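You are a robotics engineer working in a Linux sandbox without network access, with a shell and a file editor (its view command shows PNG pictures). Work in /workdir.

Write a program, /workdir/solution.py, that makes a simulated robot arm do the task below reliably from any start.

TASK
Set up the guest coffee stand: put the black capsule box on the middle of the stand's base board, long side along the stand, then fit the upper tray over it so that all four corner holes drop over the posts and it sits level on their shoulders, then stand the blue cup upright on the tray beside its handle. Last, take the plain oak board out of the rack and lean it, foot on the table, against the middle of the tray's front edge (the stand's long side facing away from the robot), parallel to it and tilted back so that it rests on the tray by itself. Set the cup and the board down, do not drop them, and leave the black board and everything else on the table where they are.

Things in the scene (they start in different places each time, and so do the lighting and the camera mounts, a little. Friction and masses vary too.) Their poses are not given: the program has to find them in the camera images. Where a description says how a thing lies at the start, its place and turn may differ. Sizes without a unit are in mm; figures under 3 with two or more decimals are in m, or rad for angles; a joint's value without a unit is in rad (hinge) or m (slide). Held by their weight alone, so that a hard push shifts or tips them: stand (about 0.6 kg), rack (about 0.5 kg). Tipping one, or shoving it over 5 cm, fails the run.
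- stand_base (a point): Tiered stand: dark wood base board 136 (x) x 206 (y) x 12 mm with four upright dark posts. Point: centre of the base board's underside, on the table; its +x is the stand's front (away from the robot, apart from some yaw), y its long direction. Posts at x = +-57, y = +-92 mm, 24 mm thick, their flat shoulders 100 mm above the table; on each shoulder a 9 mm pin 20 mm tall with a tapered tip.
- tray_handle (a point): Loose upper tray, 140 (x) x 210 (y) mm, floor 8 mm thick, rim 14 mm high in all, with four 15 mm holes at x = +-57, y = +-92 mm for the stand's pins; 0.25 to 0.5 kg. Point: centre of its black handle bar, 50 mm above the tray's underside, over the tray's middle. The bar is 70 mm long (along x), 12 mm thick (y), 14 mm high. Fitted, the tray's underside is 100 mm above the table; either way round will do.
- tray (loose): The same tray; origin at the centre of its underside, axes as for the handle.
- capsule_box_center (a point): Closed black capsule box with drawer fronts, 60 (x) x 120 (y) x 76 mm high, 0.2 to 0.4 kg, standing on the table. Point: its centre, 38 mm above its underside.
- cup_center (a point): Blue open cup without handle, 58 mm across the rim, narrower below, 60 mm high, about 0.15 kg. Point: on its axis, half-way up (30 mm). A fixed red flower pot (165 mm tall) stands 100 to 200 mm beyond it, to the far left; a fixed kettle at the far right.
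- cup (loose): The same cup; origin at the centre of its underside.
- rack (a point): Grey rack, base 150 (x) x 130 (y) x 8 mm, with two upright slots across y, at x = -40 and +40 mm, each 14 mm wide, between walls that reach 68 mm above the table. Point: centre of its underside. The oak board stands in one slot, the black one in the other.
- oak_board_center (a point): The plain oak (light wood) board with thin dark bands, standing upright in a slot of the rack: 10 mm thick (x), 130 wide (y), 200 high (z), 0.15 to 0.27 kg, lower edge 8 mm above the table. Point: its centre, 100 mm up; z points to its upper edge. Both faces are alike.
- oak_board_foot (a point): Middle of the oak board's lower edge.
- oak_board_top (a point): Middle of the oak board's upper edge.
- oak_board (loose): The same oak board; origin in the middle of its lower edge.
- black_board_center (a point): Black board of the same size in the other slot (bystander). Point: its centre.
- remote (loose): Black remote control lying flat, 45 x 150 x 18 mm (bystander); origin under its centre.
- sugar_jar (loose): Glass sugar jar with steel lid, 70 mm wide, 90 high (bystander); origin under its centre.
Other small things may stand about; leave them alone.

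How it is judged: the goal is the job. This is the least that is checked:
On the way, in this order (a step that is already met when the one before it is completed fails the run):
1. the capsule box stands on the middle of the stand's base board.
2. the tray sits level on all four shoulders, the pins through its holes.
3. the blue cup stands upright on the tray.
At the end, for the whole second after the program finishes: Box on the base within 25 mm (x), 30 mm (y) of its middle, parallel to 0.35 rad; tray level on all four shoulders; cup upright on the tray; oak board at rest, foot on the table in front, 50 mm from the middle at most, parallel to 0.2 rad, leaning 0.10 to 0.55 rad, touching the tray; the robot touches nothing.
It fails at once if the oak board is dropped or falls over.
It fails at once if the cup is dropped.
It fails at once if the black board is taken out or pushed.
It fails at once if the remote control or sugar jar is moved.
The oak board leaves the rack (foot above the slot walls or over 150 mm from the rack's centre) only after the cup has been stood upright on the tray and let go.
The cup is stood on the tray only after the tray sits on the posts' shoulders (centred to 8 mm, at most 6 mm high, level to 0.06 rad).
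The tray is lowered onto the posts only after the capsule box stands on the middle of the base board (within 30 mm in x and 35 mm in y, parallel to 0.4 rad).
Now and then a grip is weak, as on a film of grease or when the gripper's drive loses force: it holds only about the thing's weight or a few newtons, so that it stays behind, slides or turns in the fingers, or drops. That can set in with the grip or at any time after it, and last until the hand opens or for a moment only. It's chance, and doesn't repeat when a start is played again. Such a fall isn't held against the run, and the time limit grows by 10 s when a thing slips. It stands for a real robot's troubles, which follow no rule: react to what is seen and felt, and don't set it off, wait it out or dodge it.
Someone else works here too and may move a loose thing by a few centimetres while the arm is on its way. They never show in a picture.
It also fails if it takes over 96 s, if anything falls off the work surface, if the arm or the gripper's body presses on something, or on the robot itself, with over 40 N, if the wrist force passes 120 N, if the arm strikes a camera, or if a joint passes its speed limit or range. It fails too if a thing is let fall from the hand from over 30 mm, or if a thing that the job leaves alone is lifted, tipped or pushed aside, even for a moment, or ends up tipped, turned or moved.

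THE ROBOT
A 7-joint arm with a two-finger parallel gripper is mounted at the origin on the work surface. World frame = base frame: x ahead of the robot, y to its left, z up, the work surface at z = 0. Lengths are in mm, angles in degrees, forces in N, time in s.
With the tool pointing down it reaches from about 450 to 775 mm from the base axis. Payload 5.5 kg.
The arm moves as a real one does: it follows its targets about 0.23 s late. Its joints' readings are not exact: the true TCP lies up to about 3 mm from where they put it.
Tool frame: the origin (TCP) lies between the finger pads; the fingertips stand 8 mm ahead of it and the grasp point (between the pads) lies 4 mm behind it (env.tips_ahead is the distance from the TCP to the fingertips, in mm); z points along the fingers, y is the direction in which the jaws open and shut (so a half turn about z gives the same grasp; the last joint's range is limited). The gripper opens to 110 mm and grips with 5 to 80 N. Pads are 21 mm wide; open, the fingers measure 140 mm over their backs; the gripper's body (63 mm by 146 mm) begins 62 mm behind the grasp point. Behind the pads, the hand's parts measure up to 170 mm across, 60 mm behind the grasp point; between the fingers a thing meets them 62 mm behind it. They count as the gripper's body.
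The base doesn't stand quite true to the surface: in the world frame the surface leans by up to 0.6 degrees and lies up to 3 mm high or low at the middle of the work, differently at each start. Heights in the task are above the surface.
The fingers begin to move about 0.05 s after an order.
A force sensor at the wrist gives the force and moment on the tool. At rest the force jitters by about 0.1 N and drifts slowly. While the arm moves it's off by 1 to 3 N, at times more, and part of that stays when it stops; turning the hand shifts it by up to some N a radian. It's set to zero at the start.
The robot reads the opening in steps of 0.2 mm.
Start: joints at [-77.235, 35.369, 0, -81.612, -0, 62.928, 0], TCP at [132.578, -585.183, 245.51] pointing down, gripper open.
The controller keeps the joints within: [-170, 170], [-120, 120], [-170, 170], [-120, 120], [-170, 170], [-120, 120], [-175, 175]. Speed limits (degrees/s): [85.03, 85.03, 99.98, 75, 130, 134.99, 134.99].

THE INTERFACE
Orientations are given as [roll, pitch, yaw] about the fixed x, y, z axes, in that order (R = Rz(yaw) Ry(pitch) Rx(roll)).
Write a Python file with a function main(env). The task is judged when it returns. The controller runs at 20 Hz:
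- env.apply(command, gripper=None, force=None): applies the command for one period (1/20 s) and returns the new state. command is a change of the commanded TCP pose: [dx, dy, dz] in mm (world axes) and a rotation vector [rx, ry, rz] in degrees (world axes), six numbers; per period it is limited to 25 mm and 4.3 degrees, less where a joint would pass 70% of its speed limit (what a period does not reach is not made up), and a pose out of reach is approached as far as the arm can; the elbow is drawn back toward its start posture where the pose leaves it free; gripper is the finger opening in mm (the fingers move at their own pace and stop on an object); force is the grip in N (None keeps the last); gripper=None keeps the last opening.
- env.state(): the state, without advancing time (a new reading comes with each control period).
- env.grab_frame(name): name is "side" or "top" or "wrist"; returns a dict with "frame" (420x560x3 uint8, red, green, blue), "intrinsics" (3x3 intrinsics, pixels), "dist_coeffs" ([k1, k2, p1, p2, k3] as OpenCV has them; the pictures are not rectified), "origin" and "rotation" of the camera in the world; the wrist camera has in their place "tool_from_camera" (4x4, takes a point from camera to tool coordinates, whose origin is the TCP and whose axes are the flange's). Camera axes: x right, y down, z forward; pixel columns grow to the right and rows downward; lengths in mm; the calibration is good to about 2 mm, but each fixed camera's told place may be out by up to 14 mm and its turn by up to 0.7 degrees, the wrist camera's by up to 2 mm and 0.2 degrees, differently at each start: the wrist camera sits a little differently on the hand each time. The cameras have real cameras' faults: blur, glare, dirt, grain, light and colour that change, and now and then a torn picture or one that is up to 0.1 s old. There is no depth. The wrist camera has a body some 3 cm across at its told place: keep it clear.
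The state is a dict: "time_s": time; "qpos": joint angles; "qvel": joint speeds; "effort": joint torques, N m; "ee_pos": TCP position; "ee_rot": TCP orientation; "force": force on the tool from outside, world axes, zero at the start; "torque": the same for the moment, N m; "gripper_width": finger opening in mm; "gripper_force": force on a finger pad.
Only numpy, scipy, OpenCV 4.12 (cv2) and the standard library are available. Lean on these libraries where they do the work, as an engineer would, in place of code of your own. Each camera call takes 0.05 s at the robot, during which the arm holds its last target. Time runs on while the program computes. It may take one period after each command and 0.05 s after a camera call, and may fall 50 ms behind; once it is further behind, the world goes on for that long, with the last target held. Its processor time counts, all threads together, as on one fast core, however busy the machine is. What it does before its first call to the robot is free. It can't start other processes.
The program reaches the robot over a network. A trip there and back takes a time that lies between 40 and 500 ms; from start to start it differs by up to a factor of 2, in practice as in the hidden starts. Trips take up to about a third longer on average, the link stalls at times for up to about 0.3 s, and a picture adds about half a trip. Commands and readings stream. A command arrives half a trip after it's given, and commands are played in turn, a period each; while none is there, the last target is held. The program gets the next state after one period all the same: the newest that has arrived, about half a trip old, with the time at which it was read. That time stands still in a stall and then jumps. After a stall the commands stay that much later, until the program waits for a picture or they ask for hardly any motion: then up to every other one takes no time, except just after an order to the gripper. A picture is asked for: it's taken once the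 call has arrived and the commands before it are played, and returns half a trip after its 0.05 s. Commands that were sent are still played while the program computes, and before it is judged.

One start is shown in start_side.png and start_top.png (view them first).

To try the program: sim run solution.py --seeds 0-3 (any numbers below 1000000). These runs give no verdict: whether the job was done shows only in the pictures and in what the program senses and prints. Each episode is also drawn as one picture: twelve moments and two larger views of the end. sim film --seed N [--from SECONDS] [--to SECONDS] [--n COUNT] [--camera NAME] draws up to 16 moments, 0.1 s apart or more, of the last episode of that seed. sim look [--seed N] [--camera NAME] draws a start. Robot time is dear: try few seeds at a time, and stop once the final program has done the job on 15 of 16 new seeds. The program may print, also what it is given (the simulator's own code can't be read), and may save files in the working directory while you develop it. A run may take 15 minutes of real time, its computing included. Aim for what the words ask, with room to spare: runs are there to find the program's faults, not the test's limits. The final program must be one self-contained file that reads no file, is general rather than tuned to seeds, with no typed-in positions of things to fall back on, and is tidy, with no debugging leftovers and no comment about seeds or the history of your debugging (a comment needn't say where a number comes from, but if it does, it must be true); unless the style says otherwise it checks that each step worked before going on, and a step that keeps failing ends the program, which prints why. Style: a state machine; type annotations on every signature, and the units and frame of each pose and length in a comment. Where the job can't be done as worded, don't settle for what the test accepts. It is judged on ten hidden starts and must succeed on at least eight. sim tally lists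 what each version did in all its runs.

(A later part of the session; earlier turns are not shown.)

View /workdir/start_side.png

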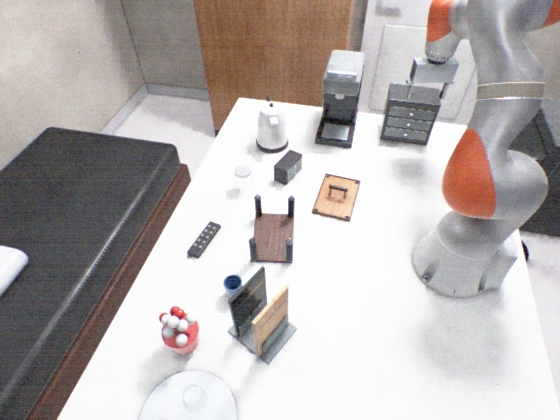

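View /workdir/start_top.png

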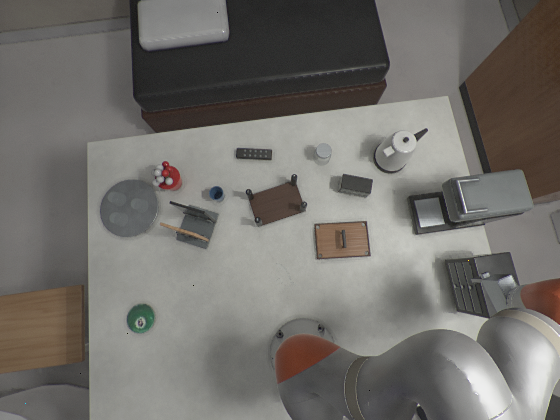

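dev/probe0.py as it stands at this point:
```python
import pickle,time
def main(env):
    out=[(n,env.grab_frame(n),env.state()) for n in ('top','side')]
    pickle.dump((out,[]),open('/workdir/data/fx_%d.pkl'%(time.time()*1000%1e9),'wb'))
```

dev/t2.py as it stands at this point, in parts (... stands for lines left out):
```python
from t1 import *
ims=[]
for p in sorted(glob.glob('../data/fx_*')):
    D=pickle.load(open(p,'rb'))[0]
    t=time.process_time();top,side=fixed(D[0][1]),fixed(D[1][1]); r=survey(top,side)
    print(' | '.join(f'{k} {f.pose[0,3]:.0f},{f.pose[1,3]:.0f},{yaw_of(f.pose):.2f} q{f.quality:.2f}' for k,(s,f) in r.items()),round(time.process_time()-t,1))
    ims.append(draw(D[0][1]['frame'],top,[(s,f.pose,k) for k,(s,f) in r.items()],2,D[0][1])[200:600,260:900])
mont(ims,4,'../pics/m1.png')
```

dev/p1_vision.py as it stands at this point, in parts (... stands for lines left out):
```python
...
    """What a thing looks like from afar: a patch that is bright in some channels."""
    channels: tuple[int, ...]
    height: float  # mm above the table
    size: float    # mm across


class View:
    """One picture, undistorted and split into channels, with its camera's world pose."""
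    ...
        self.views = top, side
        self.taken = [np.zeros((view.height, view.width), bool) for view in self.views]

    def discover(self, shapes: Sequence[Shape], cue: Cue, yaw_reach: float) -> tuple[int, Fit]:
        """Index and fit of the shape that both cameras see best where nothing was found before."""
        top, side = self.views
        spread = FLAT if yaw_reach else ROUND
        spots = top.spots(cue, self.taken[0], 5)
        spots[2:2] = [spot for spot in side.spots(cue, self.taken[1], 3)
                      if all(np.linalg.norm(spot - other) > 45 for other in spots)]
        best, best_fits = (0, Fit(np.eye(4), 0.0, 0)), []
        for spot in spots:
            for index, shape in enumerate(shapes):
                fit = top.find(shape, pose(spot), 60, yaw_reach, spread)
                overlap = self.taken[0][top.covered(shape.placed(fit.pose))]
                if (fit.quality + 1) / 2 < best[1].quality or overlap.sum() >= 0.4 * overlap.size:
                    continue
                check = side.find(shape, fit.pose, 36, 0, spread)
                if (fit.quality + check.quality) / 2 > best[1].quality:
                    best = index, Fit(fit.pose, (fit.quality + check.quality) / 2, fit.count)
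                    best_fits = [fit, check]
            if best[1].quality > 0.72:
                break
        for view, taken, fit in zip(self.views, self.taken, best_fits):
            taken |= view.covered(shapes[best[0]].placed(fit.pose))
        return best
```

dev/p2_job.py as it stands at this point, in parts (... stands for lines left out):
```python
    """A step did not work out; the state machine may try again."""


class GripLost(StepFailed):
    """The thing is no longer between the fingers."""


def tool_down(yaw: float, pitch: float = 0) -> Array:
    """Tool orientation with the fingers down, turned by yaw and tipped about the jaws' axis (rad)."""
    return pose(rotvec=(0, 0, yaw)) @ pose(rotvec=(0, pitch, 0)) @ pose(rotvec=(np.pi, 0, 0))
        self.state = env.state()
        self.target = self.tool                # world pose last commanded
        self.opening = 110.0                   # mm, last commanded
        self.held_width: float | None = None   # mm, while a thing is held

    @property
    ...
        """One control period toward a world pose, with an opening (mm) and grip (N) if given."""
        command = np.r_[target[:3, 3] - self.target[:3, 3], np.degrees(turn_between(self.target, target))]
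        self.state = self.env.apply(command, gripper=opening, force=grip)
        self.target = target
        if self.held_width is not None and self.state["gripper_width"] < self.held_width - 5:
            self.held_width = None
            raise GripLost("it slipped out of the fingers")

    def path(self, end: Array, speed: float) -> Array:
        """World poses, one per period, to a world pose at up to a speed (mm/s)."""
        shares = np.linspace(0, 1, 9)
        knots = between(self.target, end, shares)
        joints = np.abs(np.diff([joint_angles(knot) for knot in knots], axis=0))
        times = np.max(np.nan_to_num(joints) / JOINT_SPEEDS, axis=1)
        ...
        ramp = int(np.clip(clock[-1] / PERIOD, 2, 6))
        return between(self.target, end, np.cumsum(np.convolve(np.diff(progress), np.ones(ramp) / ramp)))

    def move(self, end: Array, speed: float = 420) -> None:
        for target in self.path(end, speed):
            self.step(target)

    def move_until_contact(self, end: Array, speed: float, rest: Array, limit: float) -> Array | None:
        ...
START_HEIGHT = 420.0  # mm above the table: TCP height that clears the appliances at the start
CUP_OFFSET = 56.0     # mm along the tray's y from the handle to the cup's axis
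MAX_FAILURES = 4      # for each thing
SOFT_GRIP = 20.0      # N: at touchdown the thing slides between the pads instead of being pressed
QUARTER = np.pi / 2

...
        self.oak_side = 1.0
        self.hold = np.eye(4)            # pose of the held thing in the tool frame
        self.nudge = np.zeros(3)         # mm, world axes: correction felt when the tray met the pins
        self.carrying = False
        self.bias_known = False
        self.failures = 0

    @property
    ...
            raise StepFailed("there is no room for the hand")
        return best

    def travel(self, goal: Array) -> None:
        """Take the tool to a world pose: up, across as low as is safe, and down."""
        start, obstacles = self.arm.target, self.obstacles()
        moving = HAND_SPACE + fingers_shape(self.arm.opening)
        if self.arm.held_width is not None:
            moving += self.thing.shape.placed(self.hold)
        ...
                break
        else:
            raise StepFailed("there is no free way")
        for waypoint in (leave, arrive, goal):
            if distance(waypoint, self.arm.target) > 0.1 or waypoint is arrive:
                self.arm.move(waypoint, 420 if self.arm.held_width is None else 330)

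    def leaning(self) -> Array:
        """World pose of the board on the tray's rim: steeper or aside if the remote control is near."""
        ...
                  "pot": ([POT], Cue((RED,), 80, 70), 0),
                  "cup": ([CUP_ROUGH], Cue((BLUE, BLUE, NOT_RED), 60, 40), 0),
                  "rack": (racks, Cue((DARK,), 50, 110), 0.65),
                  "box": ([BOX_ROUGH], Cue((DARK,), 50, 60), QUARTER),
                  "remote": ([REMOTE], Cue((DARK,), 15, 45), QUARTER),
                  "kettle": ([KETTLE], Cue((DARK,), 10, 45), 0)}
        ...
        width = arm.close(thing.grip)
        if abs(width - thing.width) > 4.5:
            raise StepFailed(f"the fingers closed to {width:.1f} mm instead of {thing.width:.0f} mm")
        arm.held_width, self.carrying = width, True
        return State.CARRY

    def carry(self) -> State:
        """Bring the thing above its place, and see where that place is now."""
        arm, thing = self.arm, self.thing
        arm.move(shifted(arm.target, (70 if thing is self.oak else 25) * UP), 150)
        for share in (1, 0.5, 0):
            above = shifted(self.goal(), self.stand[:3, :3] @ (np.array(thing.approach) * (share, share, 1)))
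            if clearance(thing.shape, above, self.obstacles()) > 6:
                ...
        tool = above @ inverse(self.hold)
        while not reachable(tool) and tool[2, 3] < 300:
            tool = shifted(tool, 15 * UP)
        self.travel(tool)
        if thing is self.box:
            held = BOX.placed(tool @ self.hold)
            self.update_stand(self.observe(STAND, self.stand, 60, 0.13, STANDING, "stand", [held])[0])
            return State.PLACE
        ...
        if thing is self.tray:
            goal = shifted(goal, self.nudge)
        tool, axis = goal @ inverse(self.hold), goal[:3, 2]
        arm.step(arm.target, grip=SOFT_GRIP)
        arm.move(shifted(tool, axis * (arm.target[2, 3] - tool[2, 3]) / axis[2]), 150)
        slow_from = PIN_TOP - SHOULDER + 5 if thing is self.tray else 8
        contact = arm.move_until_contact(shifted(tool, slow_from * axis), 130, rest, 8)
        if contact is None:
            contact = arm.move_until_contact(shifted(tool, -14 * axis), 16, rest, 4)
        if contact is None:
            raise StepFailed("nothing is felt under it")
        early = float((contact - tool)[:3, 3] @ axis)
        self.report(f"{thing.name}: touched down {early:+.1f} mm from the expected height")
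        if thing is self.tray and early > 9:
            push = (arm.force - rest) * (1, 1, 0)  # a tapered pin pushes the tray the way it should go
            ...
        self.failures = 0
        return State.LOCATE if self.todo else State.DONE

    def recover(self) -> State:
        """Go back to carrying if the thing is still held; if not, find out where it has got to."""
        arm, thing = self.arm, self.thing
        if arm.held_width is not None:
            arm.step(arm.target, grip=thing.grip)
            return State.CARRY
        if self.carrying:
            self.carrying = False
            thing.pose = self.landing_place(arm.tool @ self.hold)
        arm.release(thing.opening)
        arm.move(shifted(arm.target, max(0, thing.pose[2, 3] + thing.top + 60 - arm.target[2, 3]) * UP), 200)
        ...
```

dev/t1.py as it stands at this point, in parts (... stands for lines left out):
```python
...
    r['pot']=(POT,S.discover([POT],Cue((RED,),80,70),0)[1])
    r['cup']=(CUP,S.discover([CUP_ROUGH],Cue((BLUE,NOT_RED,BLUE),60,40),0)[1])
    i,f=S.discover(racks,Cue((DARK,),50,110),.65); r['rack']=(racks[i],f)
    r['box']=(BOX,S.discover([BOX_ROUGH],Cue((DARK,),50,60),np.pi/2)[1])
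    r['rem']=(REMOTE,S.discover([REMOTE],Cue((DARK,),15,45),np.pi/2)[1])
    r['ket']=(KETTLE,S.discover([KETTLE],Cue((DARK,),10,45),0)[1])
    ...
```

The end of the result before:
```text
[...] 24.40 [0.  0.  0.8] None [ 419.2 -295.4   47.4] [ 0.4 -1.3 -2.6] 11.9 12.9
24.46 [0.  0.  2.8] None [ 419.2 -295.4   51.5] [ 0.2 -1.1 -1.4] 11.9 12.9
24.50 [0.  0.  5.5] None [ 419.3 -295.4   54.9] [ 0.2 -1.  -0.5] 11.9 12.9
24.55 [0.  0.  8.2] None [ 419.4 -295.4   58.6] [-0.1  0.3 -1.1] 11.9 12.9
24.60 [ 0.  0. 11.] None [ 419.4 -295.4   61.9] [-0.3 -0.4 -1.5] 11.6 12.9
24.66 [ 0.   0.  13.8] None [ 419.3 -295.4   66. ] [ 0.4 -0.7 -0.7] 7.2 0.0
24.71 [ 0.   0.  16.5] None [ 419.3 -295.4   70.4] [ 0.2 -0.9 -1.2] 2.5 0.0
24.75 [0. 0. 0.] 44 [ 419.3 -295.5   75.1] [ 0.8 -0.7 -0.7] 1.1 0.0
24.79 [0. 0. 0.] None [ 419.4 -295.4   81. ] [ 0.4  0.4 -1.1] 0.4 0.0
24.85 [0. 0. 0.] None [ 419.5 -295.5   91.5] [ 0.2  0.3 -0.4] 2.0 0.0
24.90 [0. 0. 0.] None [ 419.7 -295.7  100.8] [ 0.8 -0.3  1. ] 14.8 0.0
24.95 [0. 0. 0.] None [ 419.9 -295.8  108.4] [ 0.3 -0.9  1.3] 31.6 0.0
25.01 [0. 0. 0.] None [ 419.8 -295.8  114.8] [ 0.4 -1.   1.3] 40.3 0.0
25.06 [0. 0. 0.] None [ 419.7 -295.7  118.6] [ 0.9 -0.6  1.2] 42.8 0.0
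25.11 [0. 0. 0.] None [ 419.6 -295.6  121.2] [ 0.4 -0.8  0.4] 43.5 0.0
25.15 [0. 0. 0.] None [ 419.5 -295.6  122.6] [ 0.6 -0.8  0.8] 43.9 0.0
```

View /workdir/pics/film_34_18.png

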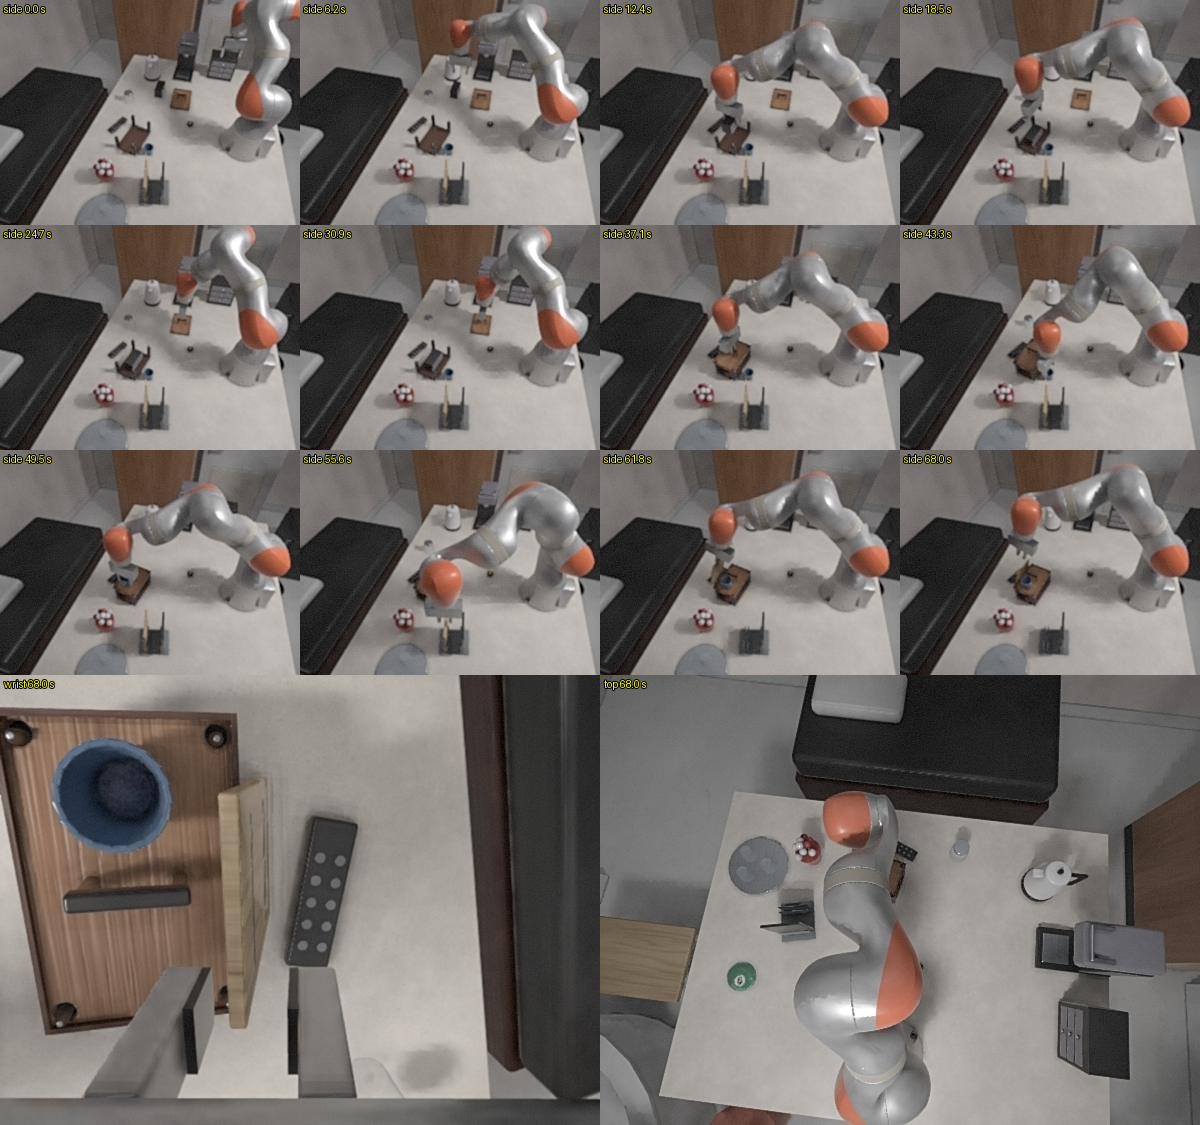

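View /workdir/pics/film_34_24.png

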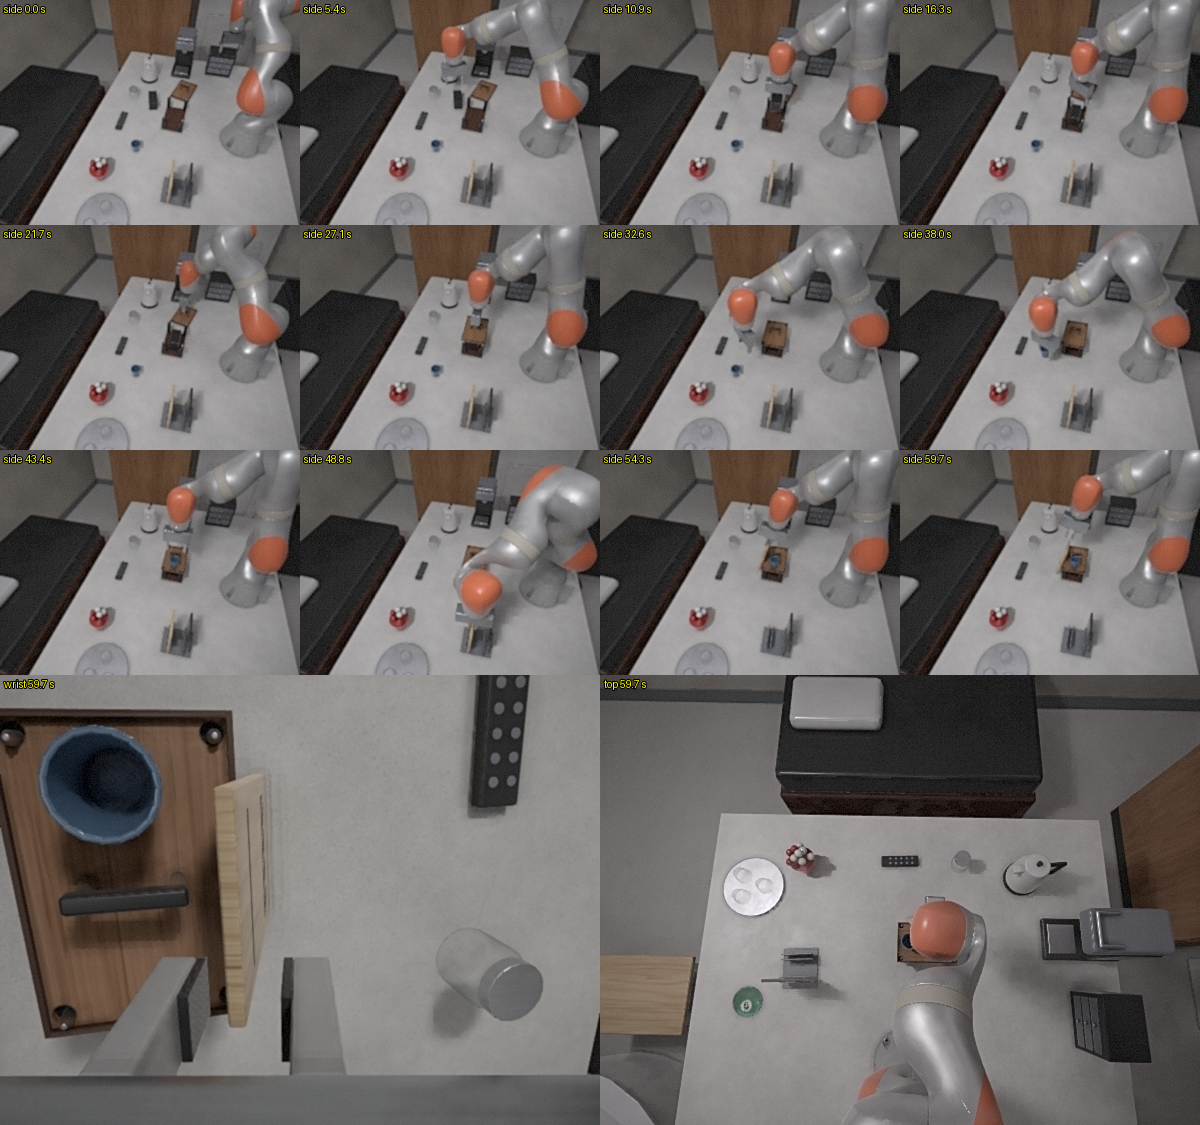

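```bash
cd /workdir; sim run dev/probe0.py --seeds 37-60 | grep -c ran; cd dev; cat > t6.py <<'E'
from t1 import *
ims=[]
for p in sorted(glob.glob('../data/fx_*'))[:12]:
    D=pickle.load(open(p,'rb'))[0]; f=D[0][1]; top=fixed(f); fr=cv2.undistort(f['frame'],f['intrinsics'],f['dist_coeffs'])
    gx,gy=np.meshgrid(np.arange(650,250,-1.),np.arange(-250,-700,-1.),indexing='ij')
    im=cv2.remap(fr,top.project(np.stack([gx,gy,gx*0+340],-1)).astype('f4'),None,cv2.INTER_CUBIC)[...,::-1].copy()
    for k in range(50,450,100): cv2.line(im,(k,0),(k,400),(0,255,0)); cv2.line(im,(0,k),(450,k),(0,255,0)); cv2.putText(im,str(-250-k),(k,12),0,.4,(0,0,255)); cv2.putText(im,str(650-k),(0,k),0,.4,(0,0,255))
    ims.append(im)
mont(ims,4,'../pics/m1.png')
E
python3 t6.py; cd ..; sim film --seed 18 --from 22.5 --to 24.5 --n 4 --camera top
```

View /workdir/pics/m1.png

```text
24
picture: /workdir/pics/part_0_18.png
```

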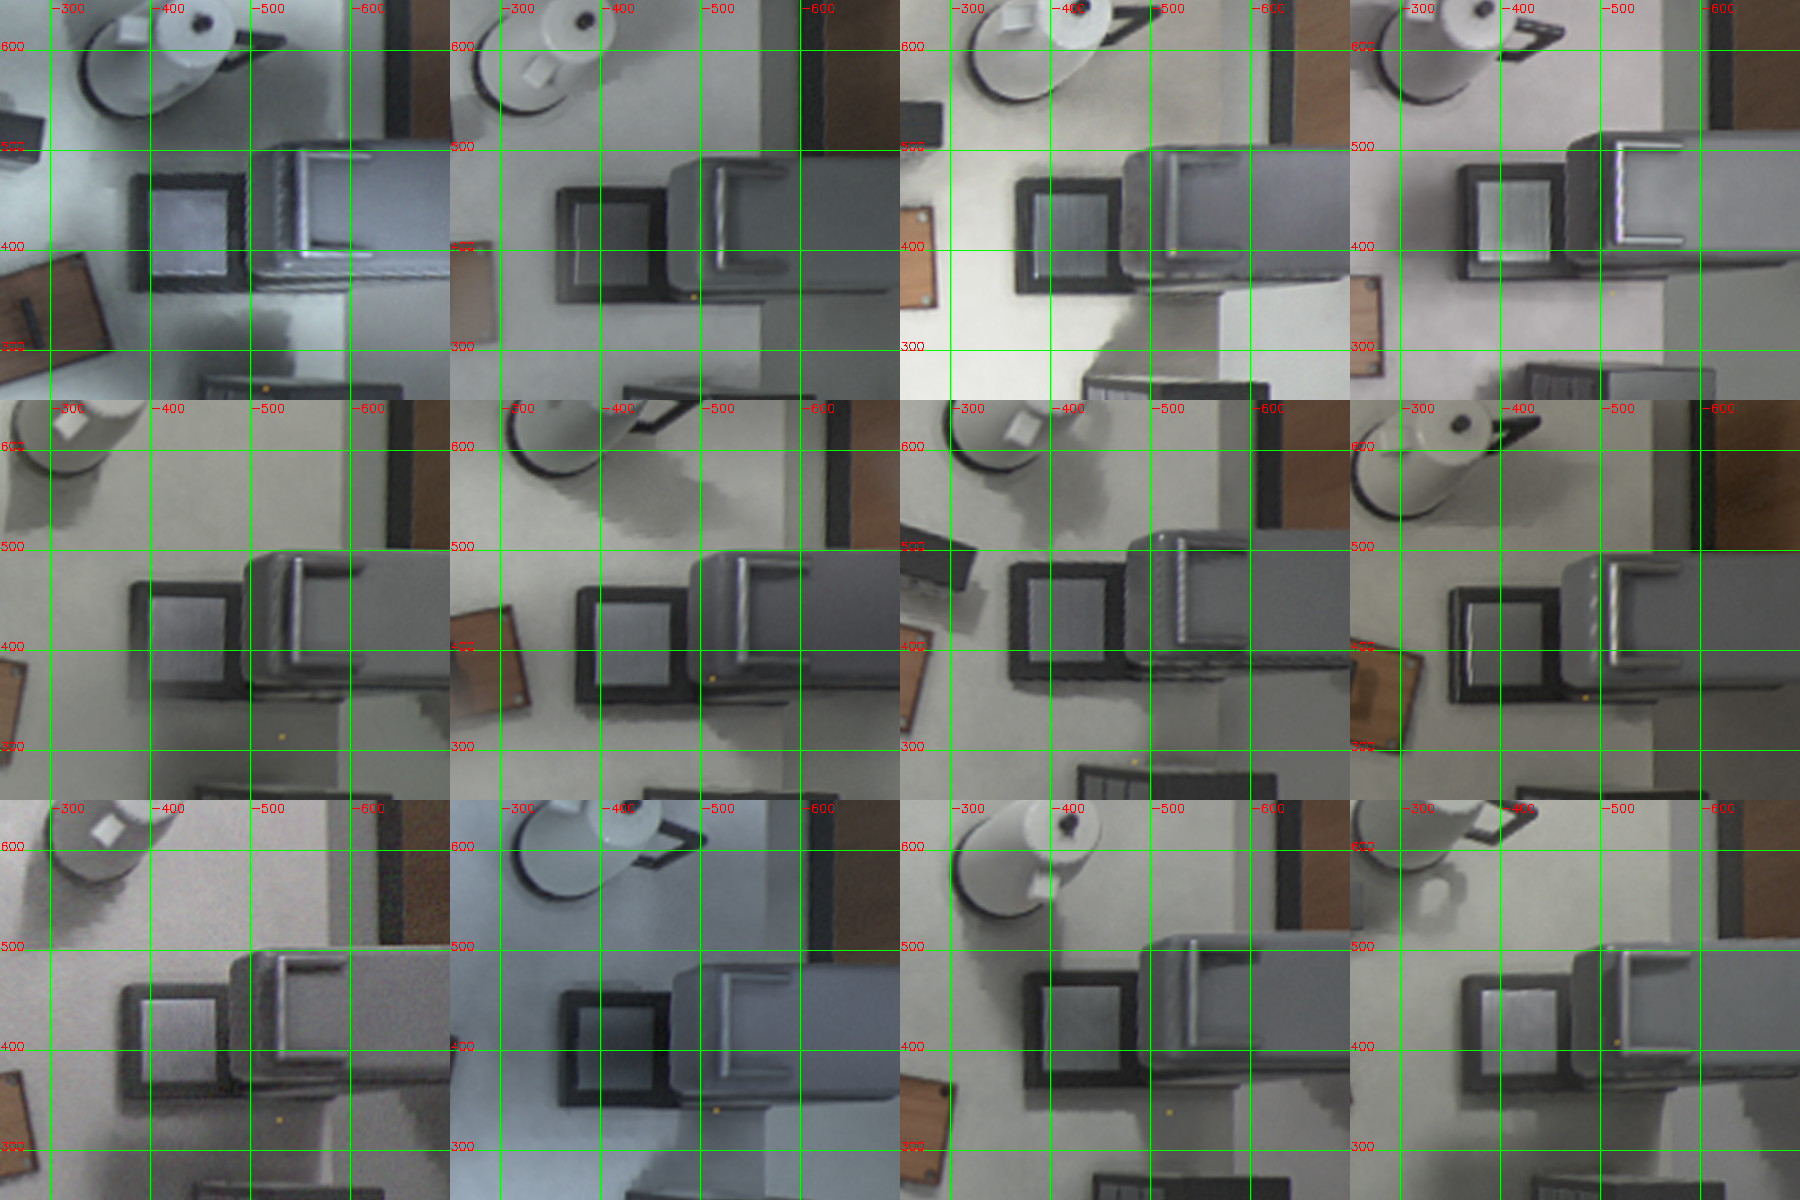

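```bash
cd /workdir/dev; python3 - <<'E'
s=open('p1_vision.py').read()
a=s.index("    def discover(")
s=s[:a]+'''    def discover(self, shapes: Sequence[Shape], cue: Cue, yaw_reach: float) -> tuple[int, Fit]:
        """Index and fit of the shape that both cameras see best where nothing was found before."""
        best_index, best_quality, best_fits = 0, 0.0, [Fit(np.eye(4), 0.0, 0)]
        spots = [view.spots(cue, taken, 4) for view, taken in zip(self.views, self.taken)]
        for rank in range(4):
            for lead in (0, 1):
                for index, shape in enumerate(shapes):
                    if rank >= len(spots[lead]) or best_quality > (0.66 if index == 0 else 0.8):
                        break
                    fits = self.fit_both(shape, spots[lead][rank], yaw_reach, lead, best_quality)
                    quality = sum(fit.quality for fit in fits) / 2
                    if quality > best_quality and abs(fits[0].pose[1, 3]) < cue.sideways:
                        best_index, best_quality, best_fits = index, quality, fits
        if best_quality > 0:
            for view, taken, fit in zip(self.views, self.taken, best_fits):
                taken |= view.covered(shapes[best_index].placed(fit.pose))
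        return best_index, Fit(best_fits[0].pose, best_quality, best_fits[0].count)

    def fit_both(self, shape: Shape, spot: Array, yaw_reach: float, lead: int, to_beat: float) -> list[Fit]:
        """Fits in both pictures, led by one, near a world place (mm); none if the first is hopeless."""
        spread, view = FLAT if yaw_reach else ROUND, self.views[lead]
        first = view.find(shape, pose(spot), 60, yaw_reach, spread)
        overlap = self.taken[lead][view.covered(shape.placed(first.pose))]
        if first.quality < to_beat - 0.05 or overlap.sum() >= 0.5 * overlap.size:
            return []
        second = self.views[1 - lead].find(shape, first.pose, 36, 0, spread)
        return [second, first] if lead else [first, second]

'''
s=s.replace("    size: float    # mm across\n","    size: float    # mm across\n    sideways: float = 560.0  # mm: it is looked for up to this far to the robot's left and right\n")
open('p1_vision.py','w').write(s)

s=open('p2_job.py').read()
s=s.replace('Cue((DARK,), 50, 60)','Cue((DARK,), 50, 60, 460)')
s=s.replace('''class GripLost(StepFailed):
    """The thing is no longer between the fingers."""


''','''class WeakGrip(StepFailed):
    """The pads press on the thing with much less than the force ordered."""


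''')
s=s.replace('''            raise GripLost("it slipped out of the fingers")
''','''            raise StepFailed("it slipped out of the fingers")

    @property
    def grip_is_weak(self) -> bool:
        return self.held_width is not None and self.state["gripper_force"] < 0.6 * self.grip

    def lift(self, end: Array, speed: float) -> None:
        """Move to a world pose at a speed (mm/s), but stop if the grip is felt to weaken."""
        for target in self.path(end, speed):
            self.step(target)
            if self.grip_is_weak:
                raise WeakGrip(f"the grip fell to {self.state['gripper_force']:.1f} N")
''')
s=s.replace("        self.target = target\n        if self.held_width","        self.target, self.grip = target, grip or self.grip\n        if self.held_width")
s=s.replace("        self.held_width: float | None = None ","        self.grip = 0.0                        # N, last commanded\n        self.held_width: float | None = None ")
s=s.replace('''        for waypoint in (leave, arrive, goal):
            if distance(waypoint, self.arm.target) > 0.1 or waypoint is arrive:
                self.arm.move(waypoint, 420 if self.arm.held_width is None else 330)
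''','''        return [leave, arrive, goal]

    def travel(self, goal: Array) -> None:
        """Take the empty hand to a world pose."""
        for waypoint in self.route(self.arm.target, goal):
            self.arm.move(waypoint)
''')
s=s.replace('''    def travel(self, goal: Array) -> None:
        """Take the tool to a world pose: up, across as low as is safe, and down."""
        start, obstacles = self.arm.target, self.obstacles()
''','''    def route(self, start: Array, goal: Array) -> list[Array]:
        """World poses of the tool from one to another: up, across as low as is safe, and down."""
        obstacles = self.obstacles()
''')
s=s.replace('''    def move(self, end: Array, speed: float = 420) -> None:
        for target in self.path(end, speed):''','''    def move(self, end: Array, speed: float = 420) -> None:
        """Move in a straight line to a world pose at up to a speed (mm/s)."""
        for target in self.path(end, speed):''')
s=s.replace('''        shares = np.linspace(0, 1, 9)
''','''        if np.allclose(self.target, end, atol=1e-3):
            return np.empty((0, 4, 4))
        shares = np.linspace(0, 1, 9)
''')
s=s.replace('''        arm.move(shifted(arm.target, (70 if thing is self.oak else 25) * UP), 150)
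''','')
s=s.replace('''        self.travel(tool)
        if thing is self.box:
            held''','''        free = shifted(arm.target, (70 if thing is self.oak else 25) * UP)
        leave, arrive, _ = self.route(free, tool)
        if self.pick_up is not None:  # while it is still above where it stood, it can be put back
            arm.lift(free, 150)
            arm.lift(leave, CARRY_SPEED)
            self.pick_up = None
        for waypoint in (leave, arrive, tool):
            arm.move(waypoint, CARRY_SPEED)
        if thing is self.box:
            held''')
s=s.replace("        arm.held_width, self.carrying = width, True\n","        arm.held_width, self.carrying, self.pick_up = width, True, tool\n")
s=s.replace("        self.carrying = False\n        self.bias_known","        self.carrying = False\n        self.pick_up: Array | None = None  # world pose of the tool at the grasp, until it moves off sideways\n        self.bias_known")
s=s.replace("SOFT_GRIP = ","CARRY_SPEED = 330.0   # mm/s\nSOFT_GRIP = ")
s=s.replace("        arm.step(arm.target, grip=SOFT_GRIP)\n","")
s=s.replace('''        if contact is None:
            contact = arm.move_until_contact(shifted(tool, -14 * axis), 16, rest, 4)
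        if contact is None:
            raise StepFailed("nothing is felt under it")
''','''        weak = arm.grip_is_weak
        if contact is None:
            arm.step(arm.target, grip=None if weak else SOFT_GRIP)
            contact = arm.move_until_contact(shifted(tool, -(3 if weak else 14) * axis), 16, rest, 4)
        if contact is None:
            if not (weak or arm.grip_is_weak):
                raise StepFailed("nothing is felt under it")
            contact = arm.tool  # too weak a grip to feel the touchdown; the next look decides
''')
s=s.replace('''        if arm.held_width is not None:
            arm.step(arm.target, grip=thing.grip)
            return State.CARRY
        if self.carrying:
''','''        if arm.held_width is not None and self.pick_up is None:
            arm.step(arm.target, grip=thing.grip)
            return State.CARRY
        if arm.held_width is not None:  # set it back down and grip it anew
            arm.held_width, self.carrying = None, False
            arm.step(arm.tool)
            arm.move_until_contact(self.pick_up, 130, arm.force, 10)
            arm.settle(3)
            arm.release(thing.opening)
            return State.LOCATE
        if self.carrying:
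''')
open('p2_job.py','w').write(s)
E
grep -n "def recover" -A28 p2_job.py; sed -i 's/Cue((DARK,),50,60)/Cue((DARK,),50,60,460)/' t1.py; sed -i "s/^mont(ims,4.*/mont(ims[20:],4,'..\/pics\/m1.png')/" t2.py; export OMP_NUM_THREADS=1 OPENBLAS_NUM_THREADS=1; python3 t2.py | sed 's/,-\?[0-9]\.[0-9][0-9] / /g'
```

View /workdir/pics/m1.png

```text
622:    def recover(self) -> State:
623-        """Go back to carrying if the thing is still held; if not, find out where it has got to."""
624-        arm, thing = self.arm, self.thing
625-        if arm.held_width is not None and self.pick_up is None:
626-            arm.step(arm.target, grip=thing.grip)
627-            return State.CARRY
628-        if arm.held_width is not None:  # set it back down and grip it anew
629-            arm.held_width, self.carrying = None, False
630-            arm.step(arm.tool)
631-            arm.move_until_contact(self.pick_up, 130, arm.force, 10)
632-            arm.settle(3)
633-            arm.release(thing.opening)
634-            return State.LOCATE
635-        if self.carrying:
636-            self.carrying = False
637-            thing.pose = self.landing_place(arm.tool @ self.hold)
638-        arm.release(thing.opening)
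639-        arm.move(shifted(arm.target, max(0, thing.pose[2, 3] + thing.top + 60 - arm.target[2, 3]) * UP), 200)
640-        if thing is not self.oak:
641-            self.travel(shifted(tool_down(yaw_of(arm.target)), (*self.within_reach(thing.pose), 320)))
642-            self.search_widely()
643-        return State.LOCATE
644-
645-    def landing_place(self, lost_at: Array) -> Array:
646-        """Likeliest world pose of the current thing after it left the hand at a world pose."""
647-        if np.linalg.norm((lost_at - self.thing.pose)[:2, 3]) < 20:
648-            return self.thing.pose
649-        if self.thing is self.oak:
650-            return self.goal() if distance(lost_at, self.goal()) < 100 else self.thing.pose
stand 650,-29 q0.78 | tray 330,-383 q0.88 | pot 737,413 q0.59 | cup 557,181 q0.85 | rack 446,295 q0.76 | box 574,-328 q0.83 | rem 786,64 q0.90 | ket 673,-533 q0.65 1.1
stand 509,31 q0.80 | tray 365,-306 q0.92 | pot 695,466 q0.60 | cup 474,255 q0.87 | rack 490,398 q0.69 | box 582,-274 q0.90 | rem 751,128 q0.92 | ket 680,-451 q0.85 0.7
stand 645,146 q0.75 | tray 420,-284 q0.92 | pot 711,418 q0.53 | cup 529,209 q0.83 | rack 441,424 q0.69 | box 589,-317 q0.67 | rem 787,68 q0.87 | ket 702,-501 q0.81 0.7
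stand 477,41 q0.80 | tray 322,-283 q0.93 | pot 703,440 q0.58 | cup 633,192 q0.77 | rack 350,394 q0.73 | box 523,-202 q0.85 | rem 840,98 q0.90 | ket 696,-448 q0.90 1.1
stand 552,91 q0.82 | tray 364,-268 q0.84 | pot 754,423 q0.51 | cup 627,240 q0.72 | rack 411,461 q0.81 | box 585,-214 q0.78 | rem 810,93 q0.92 | ket 734,-433 q0.91 0.8
stand 455,-63 q0.75 | tray 411,-337 q0.86 | pot 723,460 q0.56 | cup 611,270 q0.77 | rack 405,365 q0.73 | box 604,-188 q0.79 | rem 816,6 q0.85 | ket 742,-493 q0.83 1.1
stand 526,129 q0.76 | tray 404,-281 q0.91 | pot 726,435 q0.55 | cup 707,173 q0.78 | rack 529,436 q0.72 | box 539,-368 q0.68 | rem 825,142 q0.84 | ket 733,-486 q0.84 0.8
stand 410,-47 q0.78 | tray 385,-336 q0.92 | pot 728,447 q0.57 | cup 587,235 q0.87 | rack 313,424 q0.71 | box 582,-148 q0.82 | rem 743,58 q0.88 | ket 681,-424 q0.85 0.6
stand 462,-18 q0.77 | tray 319,-280 q0.89 | pot 710,413 q0.63 | cup 547,195 q0.73 | rack 522,348 q0.69 | box 648,-188 q0.82 | rem 794,-0 q0.89 | ket 726,-473 q0.92 1.2
stand 641,22 q0.71 | tray 397,-247 q0.92 | pot 707,455 q0.54 | cup 503,225 q0.82 | rack 360,380 q0.71 | box 622,-181 q0.76 | rem 791,64 q0.82 | ket 698,-508 q0.85 0.6
stand 444,106 q0.74 | tray 339,-311 q0.89 | pot 712,463 q0.59 | cup 674,193 q0.85 | rack 512,318 q0.71 | box 639,-131 q0.76 | rem 825,-2 q0.69 | ket 681,-491 q0.78 0.8
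stand 518,157 q0.80 | tray 396,-228 q0.83 | pot 708,419 q0.57 | cup 597,310 q0.80 | rack 484,425 q0.66 | box 563,-252 q0.63 | rem 782,167 q0.78 | ket 737,-418 q0.90 1.8
stand 475,20 q0.72 | tray 395,-329 q0.92 | pot 699,437 q0.56 | cup 585,264 q0.83 | rack 463,373 q0.64 | box 608,-374 q0.79 | rem 792,7 q0.88 | ket 743,-450 q0.82 1.6
stand 507,-35 q0.82 | tray 387,-296 q0.89 | pot 685,411 q0.64 | cup 652,217 q0.80 | rack 433,320 q0.78 | box 532,-280 q0.78 | rem 806,118 q0.93 | ket 728,-499 q0.94 1.2
stand 679,-42 q0.74 | tray 373,-366 q0.93 | pot 703,418 q0.56 | cup 600,287 q0.85 | rack 429,299 q0.62 | box 594,-297 q0.78 | rem 834,48 q0.92 | ket 752,-493 q0.74 1.4
stand 562,146 q0.78 | tray 458,-336 q0.94 | pot 757,454 q0.48 | cup 573,407 q0.81 | rack 395,430 q0.78 | box 636,-278 q0.85 | rem 812,103 q0.93 | ket 683,-496 q0.80 0.7
stand 424,-28 q0.82 | tray 376,-360 q0.92 | pot 697,430 q0.58 | cup 592,216 q0.76 | rack 430,222 q0.74 | box 635,-322 q0.56 | rem 753,63 q0.88 | ket 663,-494 q0.85 1.2
stand 590,3 q0.76 | tray 393,-268 q0.92 | pot 713,450 q0.54 | cup 597,301 q0.86 | rack 362,328 q0.67 | box 591,-343 q0.85 | rem 799,67 q0.88 | ket 696,-497 q0.78 0.6
stand 481,-57 q0.68 | tray 397,-325 q0.89 | pot 704,412 q0.57 | cup 572,194 q0.83 | rack 407,313 q0.72 | box 637,-161 q0.79 | rem 833,4 q0.90 | ket 730,-472 q0.79 1.0
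stand 581,-33 q0.79 | tray 380,-256 q0.87 | pot 719,427 q0.49 | cup 547,302 q0.86 | rack 408,413 q0.69 | box 528,-385 q0.78 | rem 754,14 q0.84 | ket 670,-519 q0.83 0.7
stand 443,63 q0.80 | tray 355,-269 q0.79 | pot 763,413 q0.54 | cup 636,215 q0.78 | rack 452,313 q0.71 | box 529,-268 q0.81 | rem 823,76 q0.74 | ket 738,-88 q0.25 1.0
stand 524,-40 q0.81 | tray 325,-359 q0.92 | pot 741,419 q0.59 | cup 682,178 q0.88 | rack 453,283 q0.77 | box 535,-240 q0.87 | rem 800,53 q0.92 | ket 726,-459 q0.85 0.9
stand 567,82 q0.74 | tray 315,-297 q0.94 | pot 728,405 q0.66 | cup 566,305 q0.88 | rack 425,301 q0.81 | box 592,-165 q0.81 | rem 786,60 q0.91 | ket 644,-471 q0.89 0.8
stand 509,90 q0.75 | tray 372,-220 q0.77 | pot 752,388 q0.55 | cup 646,307 q0.72 | rack 450,349 q0.68 | box 650,-183 q0.82 | rem 789,139 q0.96 | ket 726,-470 q0.88 1.0
stand 598,38 q0.79 | tray 345,-263 q0.88 | pot 746,449 q0.51 | cup 624,330 q0.79 | rack 433,419 q0.69 | box 597,-278 q0.70 | rem 765,101 q0.95 | ket 735,-445 q0.84 0.5
stand 577,80 q0.80 | tray 349,-254 q0.92 | pot 726,455 q0.62 | cup 645,255 q0.86 | rack 474,311 q0.63 | box 540,-389 q0.86 | rem 819,69 q0.91 | ket 675,-500 q0.87 1.3
stand 596,-4 q0.78 | tray 345,-378 q0.84 | pot 684,410 q0.56 | cup 647,250 q0.80 | rack 501,368 q0.74 | box 667,-214 q0.77 | rem 791,-2 q0.79 | ket 693,-457 q0.84 1.0
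stand 538,136 q0.81 | tray 331,-307 q0.80 | pot 716,433 q0.56 | cup 507,350 q0.83 | rack 378,387 q0.60 | box 502,-313 q0.90 | rem 820,104 q0.90 | ket 649,-473 q0.59 1.6
stand 664,16 q0.77 | tray 398,-364 q0.95 | pot 753,426 q0.59 | cup 548,376 q0.87 | rack 384,307 q0.66 | box 541,-216 q0.82 | rem 802,5 q0.91 | ket 704,-511 q0.81 0.6
stand 479,-13 q0.77 | tray 429,-366 q0.92 | pot 758,435 q0.59 | cup 559,236 q0.82 | rack 481,410 q0.65 | box 599,-211 q0.72 | rem 775,54 q0.85 | ket 684,-499 q0.81 1.3
stand 590,32 q0.74 | tray 375,-357 q0.91 | pot 721,452 q0.53 | cup 602,365 q0.82 | rack 495,244 q0.72 | box 667,-179 q0.79 | rem 827,34 q0.95 | ket 699,-468 q0.78 0.9
stand 561,17 q0.81 | tray 372,-304 q0.87 | pot 743,489 q0.46 | cup 528,204 q0.81 | rack 541,368 q0.60 | box 562,-215 q0.81 | rem 814,120 q0.74 | ket 725,-425 q0.80 1.3
stand 520,34 q0.79 | tray 403,-378 q0.95 | pot 711,444 q0.58 | cup 643,223 q0.83 | rack 511,347 q0.82 | box 589,-312 q0.78 | rem 744,1 q0.94 | ket 703,-480 q0.83 0.8
stand 628,100 q0.78 | tray 363,-374 q0.86 | pot 713,457 q0.53 | cup 640,280 q0.78 | rack 527,406 q0.78 | box 536,-192 q0.69 | rem 807,76 q0.85 | ket 657,-476 q0.79 1.0
stand 553,-9 q0.78 | tray 435,-350 q0.93 | pot 722,478 q0.59 | cup 564,390 q0.87 | rack 401,396 q0.78 | box 603,-291 q0.83 | rem 775,37 q0.90 | ket 706,-457 q0.80 0.7
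stand 490,72 q0.84 | tray 331,-293 q0.88 | pot 696,406 q0.58 | cup 531,240 q0.76 | rack 469,416 q0.77 | box 547,-203 q0.89 | rem 760,11 q0.92 | ket 688,-456 q0.87 1.4
stand 556,-17 q0.80 | tray 343,-368 q0.85 | pot 698,420 q0.60 | cup 588,235 q0.76 | rack 362,382 q0.78 | box 645,-204 q0.87 | rem 764,26 q0.89 | ket 745,-472 q0.95 0.9
stand 486,58 q0.77 | tray 355,-260 q0.93 | pot 717,438 q0.67 | cup 669,172 q0.80 | rack 363,378 q0.75 | box 543,-268 q0.82 | rem 789,133 q0.86 | ket 734,-480 q0.78 0.9
stand 563,19 q0.76 | tray 411,-210 q0.94 | pot 727,451 q0.60 | cup 592,212 q0.88 | rack 480,358 q0.71 | box 649,-223 q0.86 | rem 811,100 q0.89 | ket 686,-495 q0.88 0.8
stand 621,14 q0.77 | tray 340,-339 q0.91 | pot 757,442 q0.60 | cup 572,305 q0.81 | rack 441,247 q0.78 | box 568,-268 q0.83 | rem 759,92 q0.89 | ket 771,-496 q0.88 0.9
stand 449,96 q0.77 | tray 332,-367 q0.92 | pot 694,411 q0.63 | cup 584,383 q0.88 | rack 346,394 q0.70 | box 563,-251 q0.88 | rem 812,146 q0.94 | ket 742,-485 q0.85 0.7
stand 496,107 q0.77 | tray 401,-304 q0.89 | pot 716,461 q0.57 | cup 537,352 q0.87 | rack 396,378 q0.71 | box 546,-133 q0.82 | rem 767,88 q0.86 | ket 728,-491 q0.85 0.8
stand 444,37 q0.77 | tray 404,-314 q0.89 | pot 712,459 q0.59 | cup 500,274 q0.78 | rack 316,339 q0.72 | box 624,-288 q0.70 | rem 795,86 q0.82 | ket 726,-435 q0.70 1.0
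stand 470,-47 q0.82 | tray 345,-275 q0.89 | pot 695,414 q0.62 | cup 597,235 q0.79 | rack 445,406 q0.82 | box 535,-383 q0.64 | rem 807,26 q0.87 | ket 695,-494 q0.88 1.3
```

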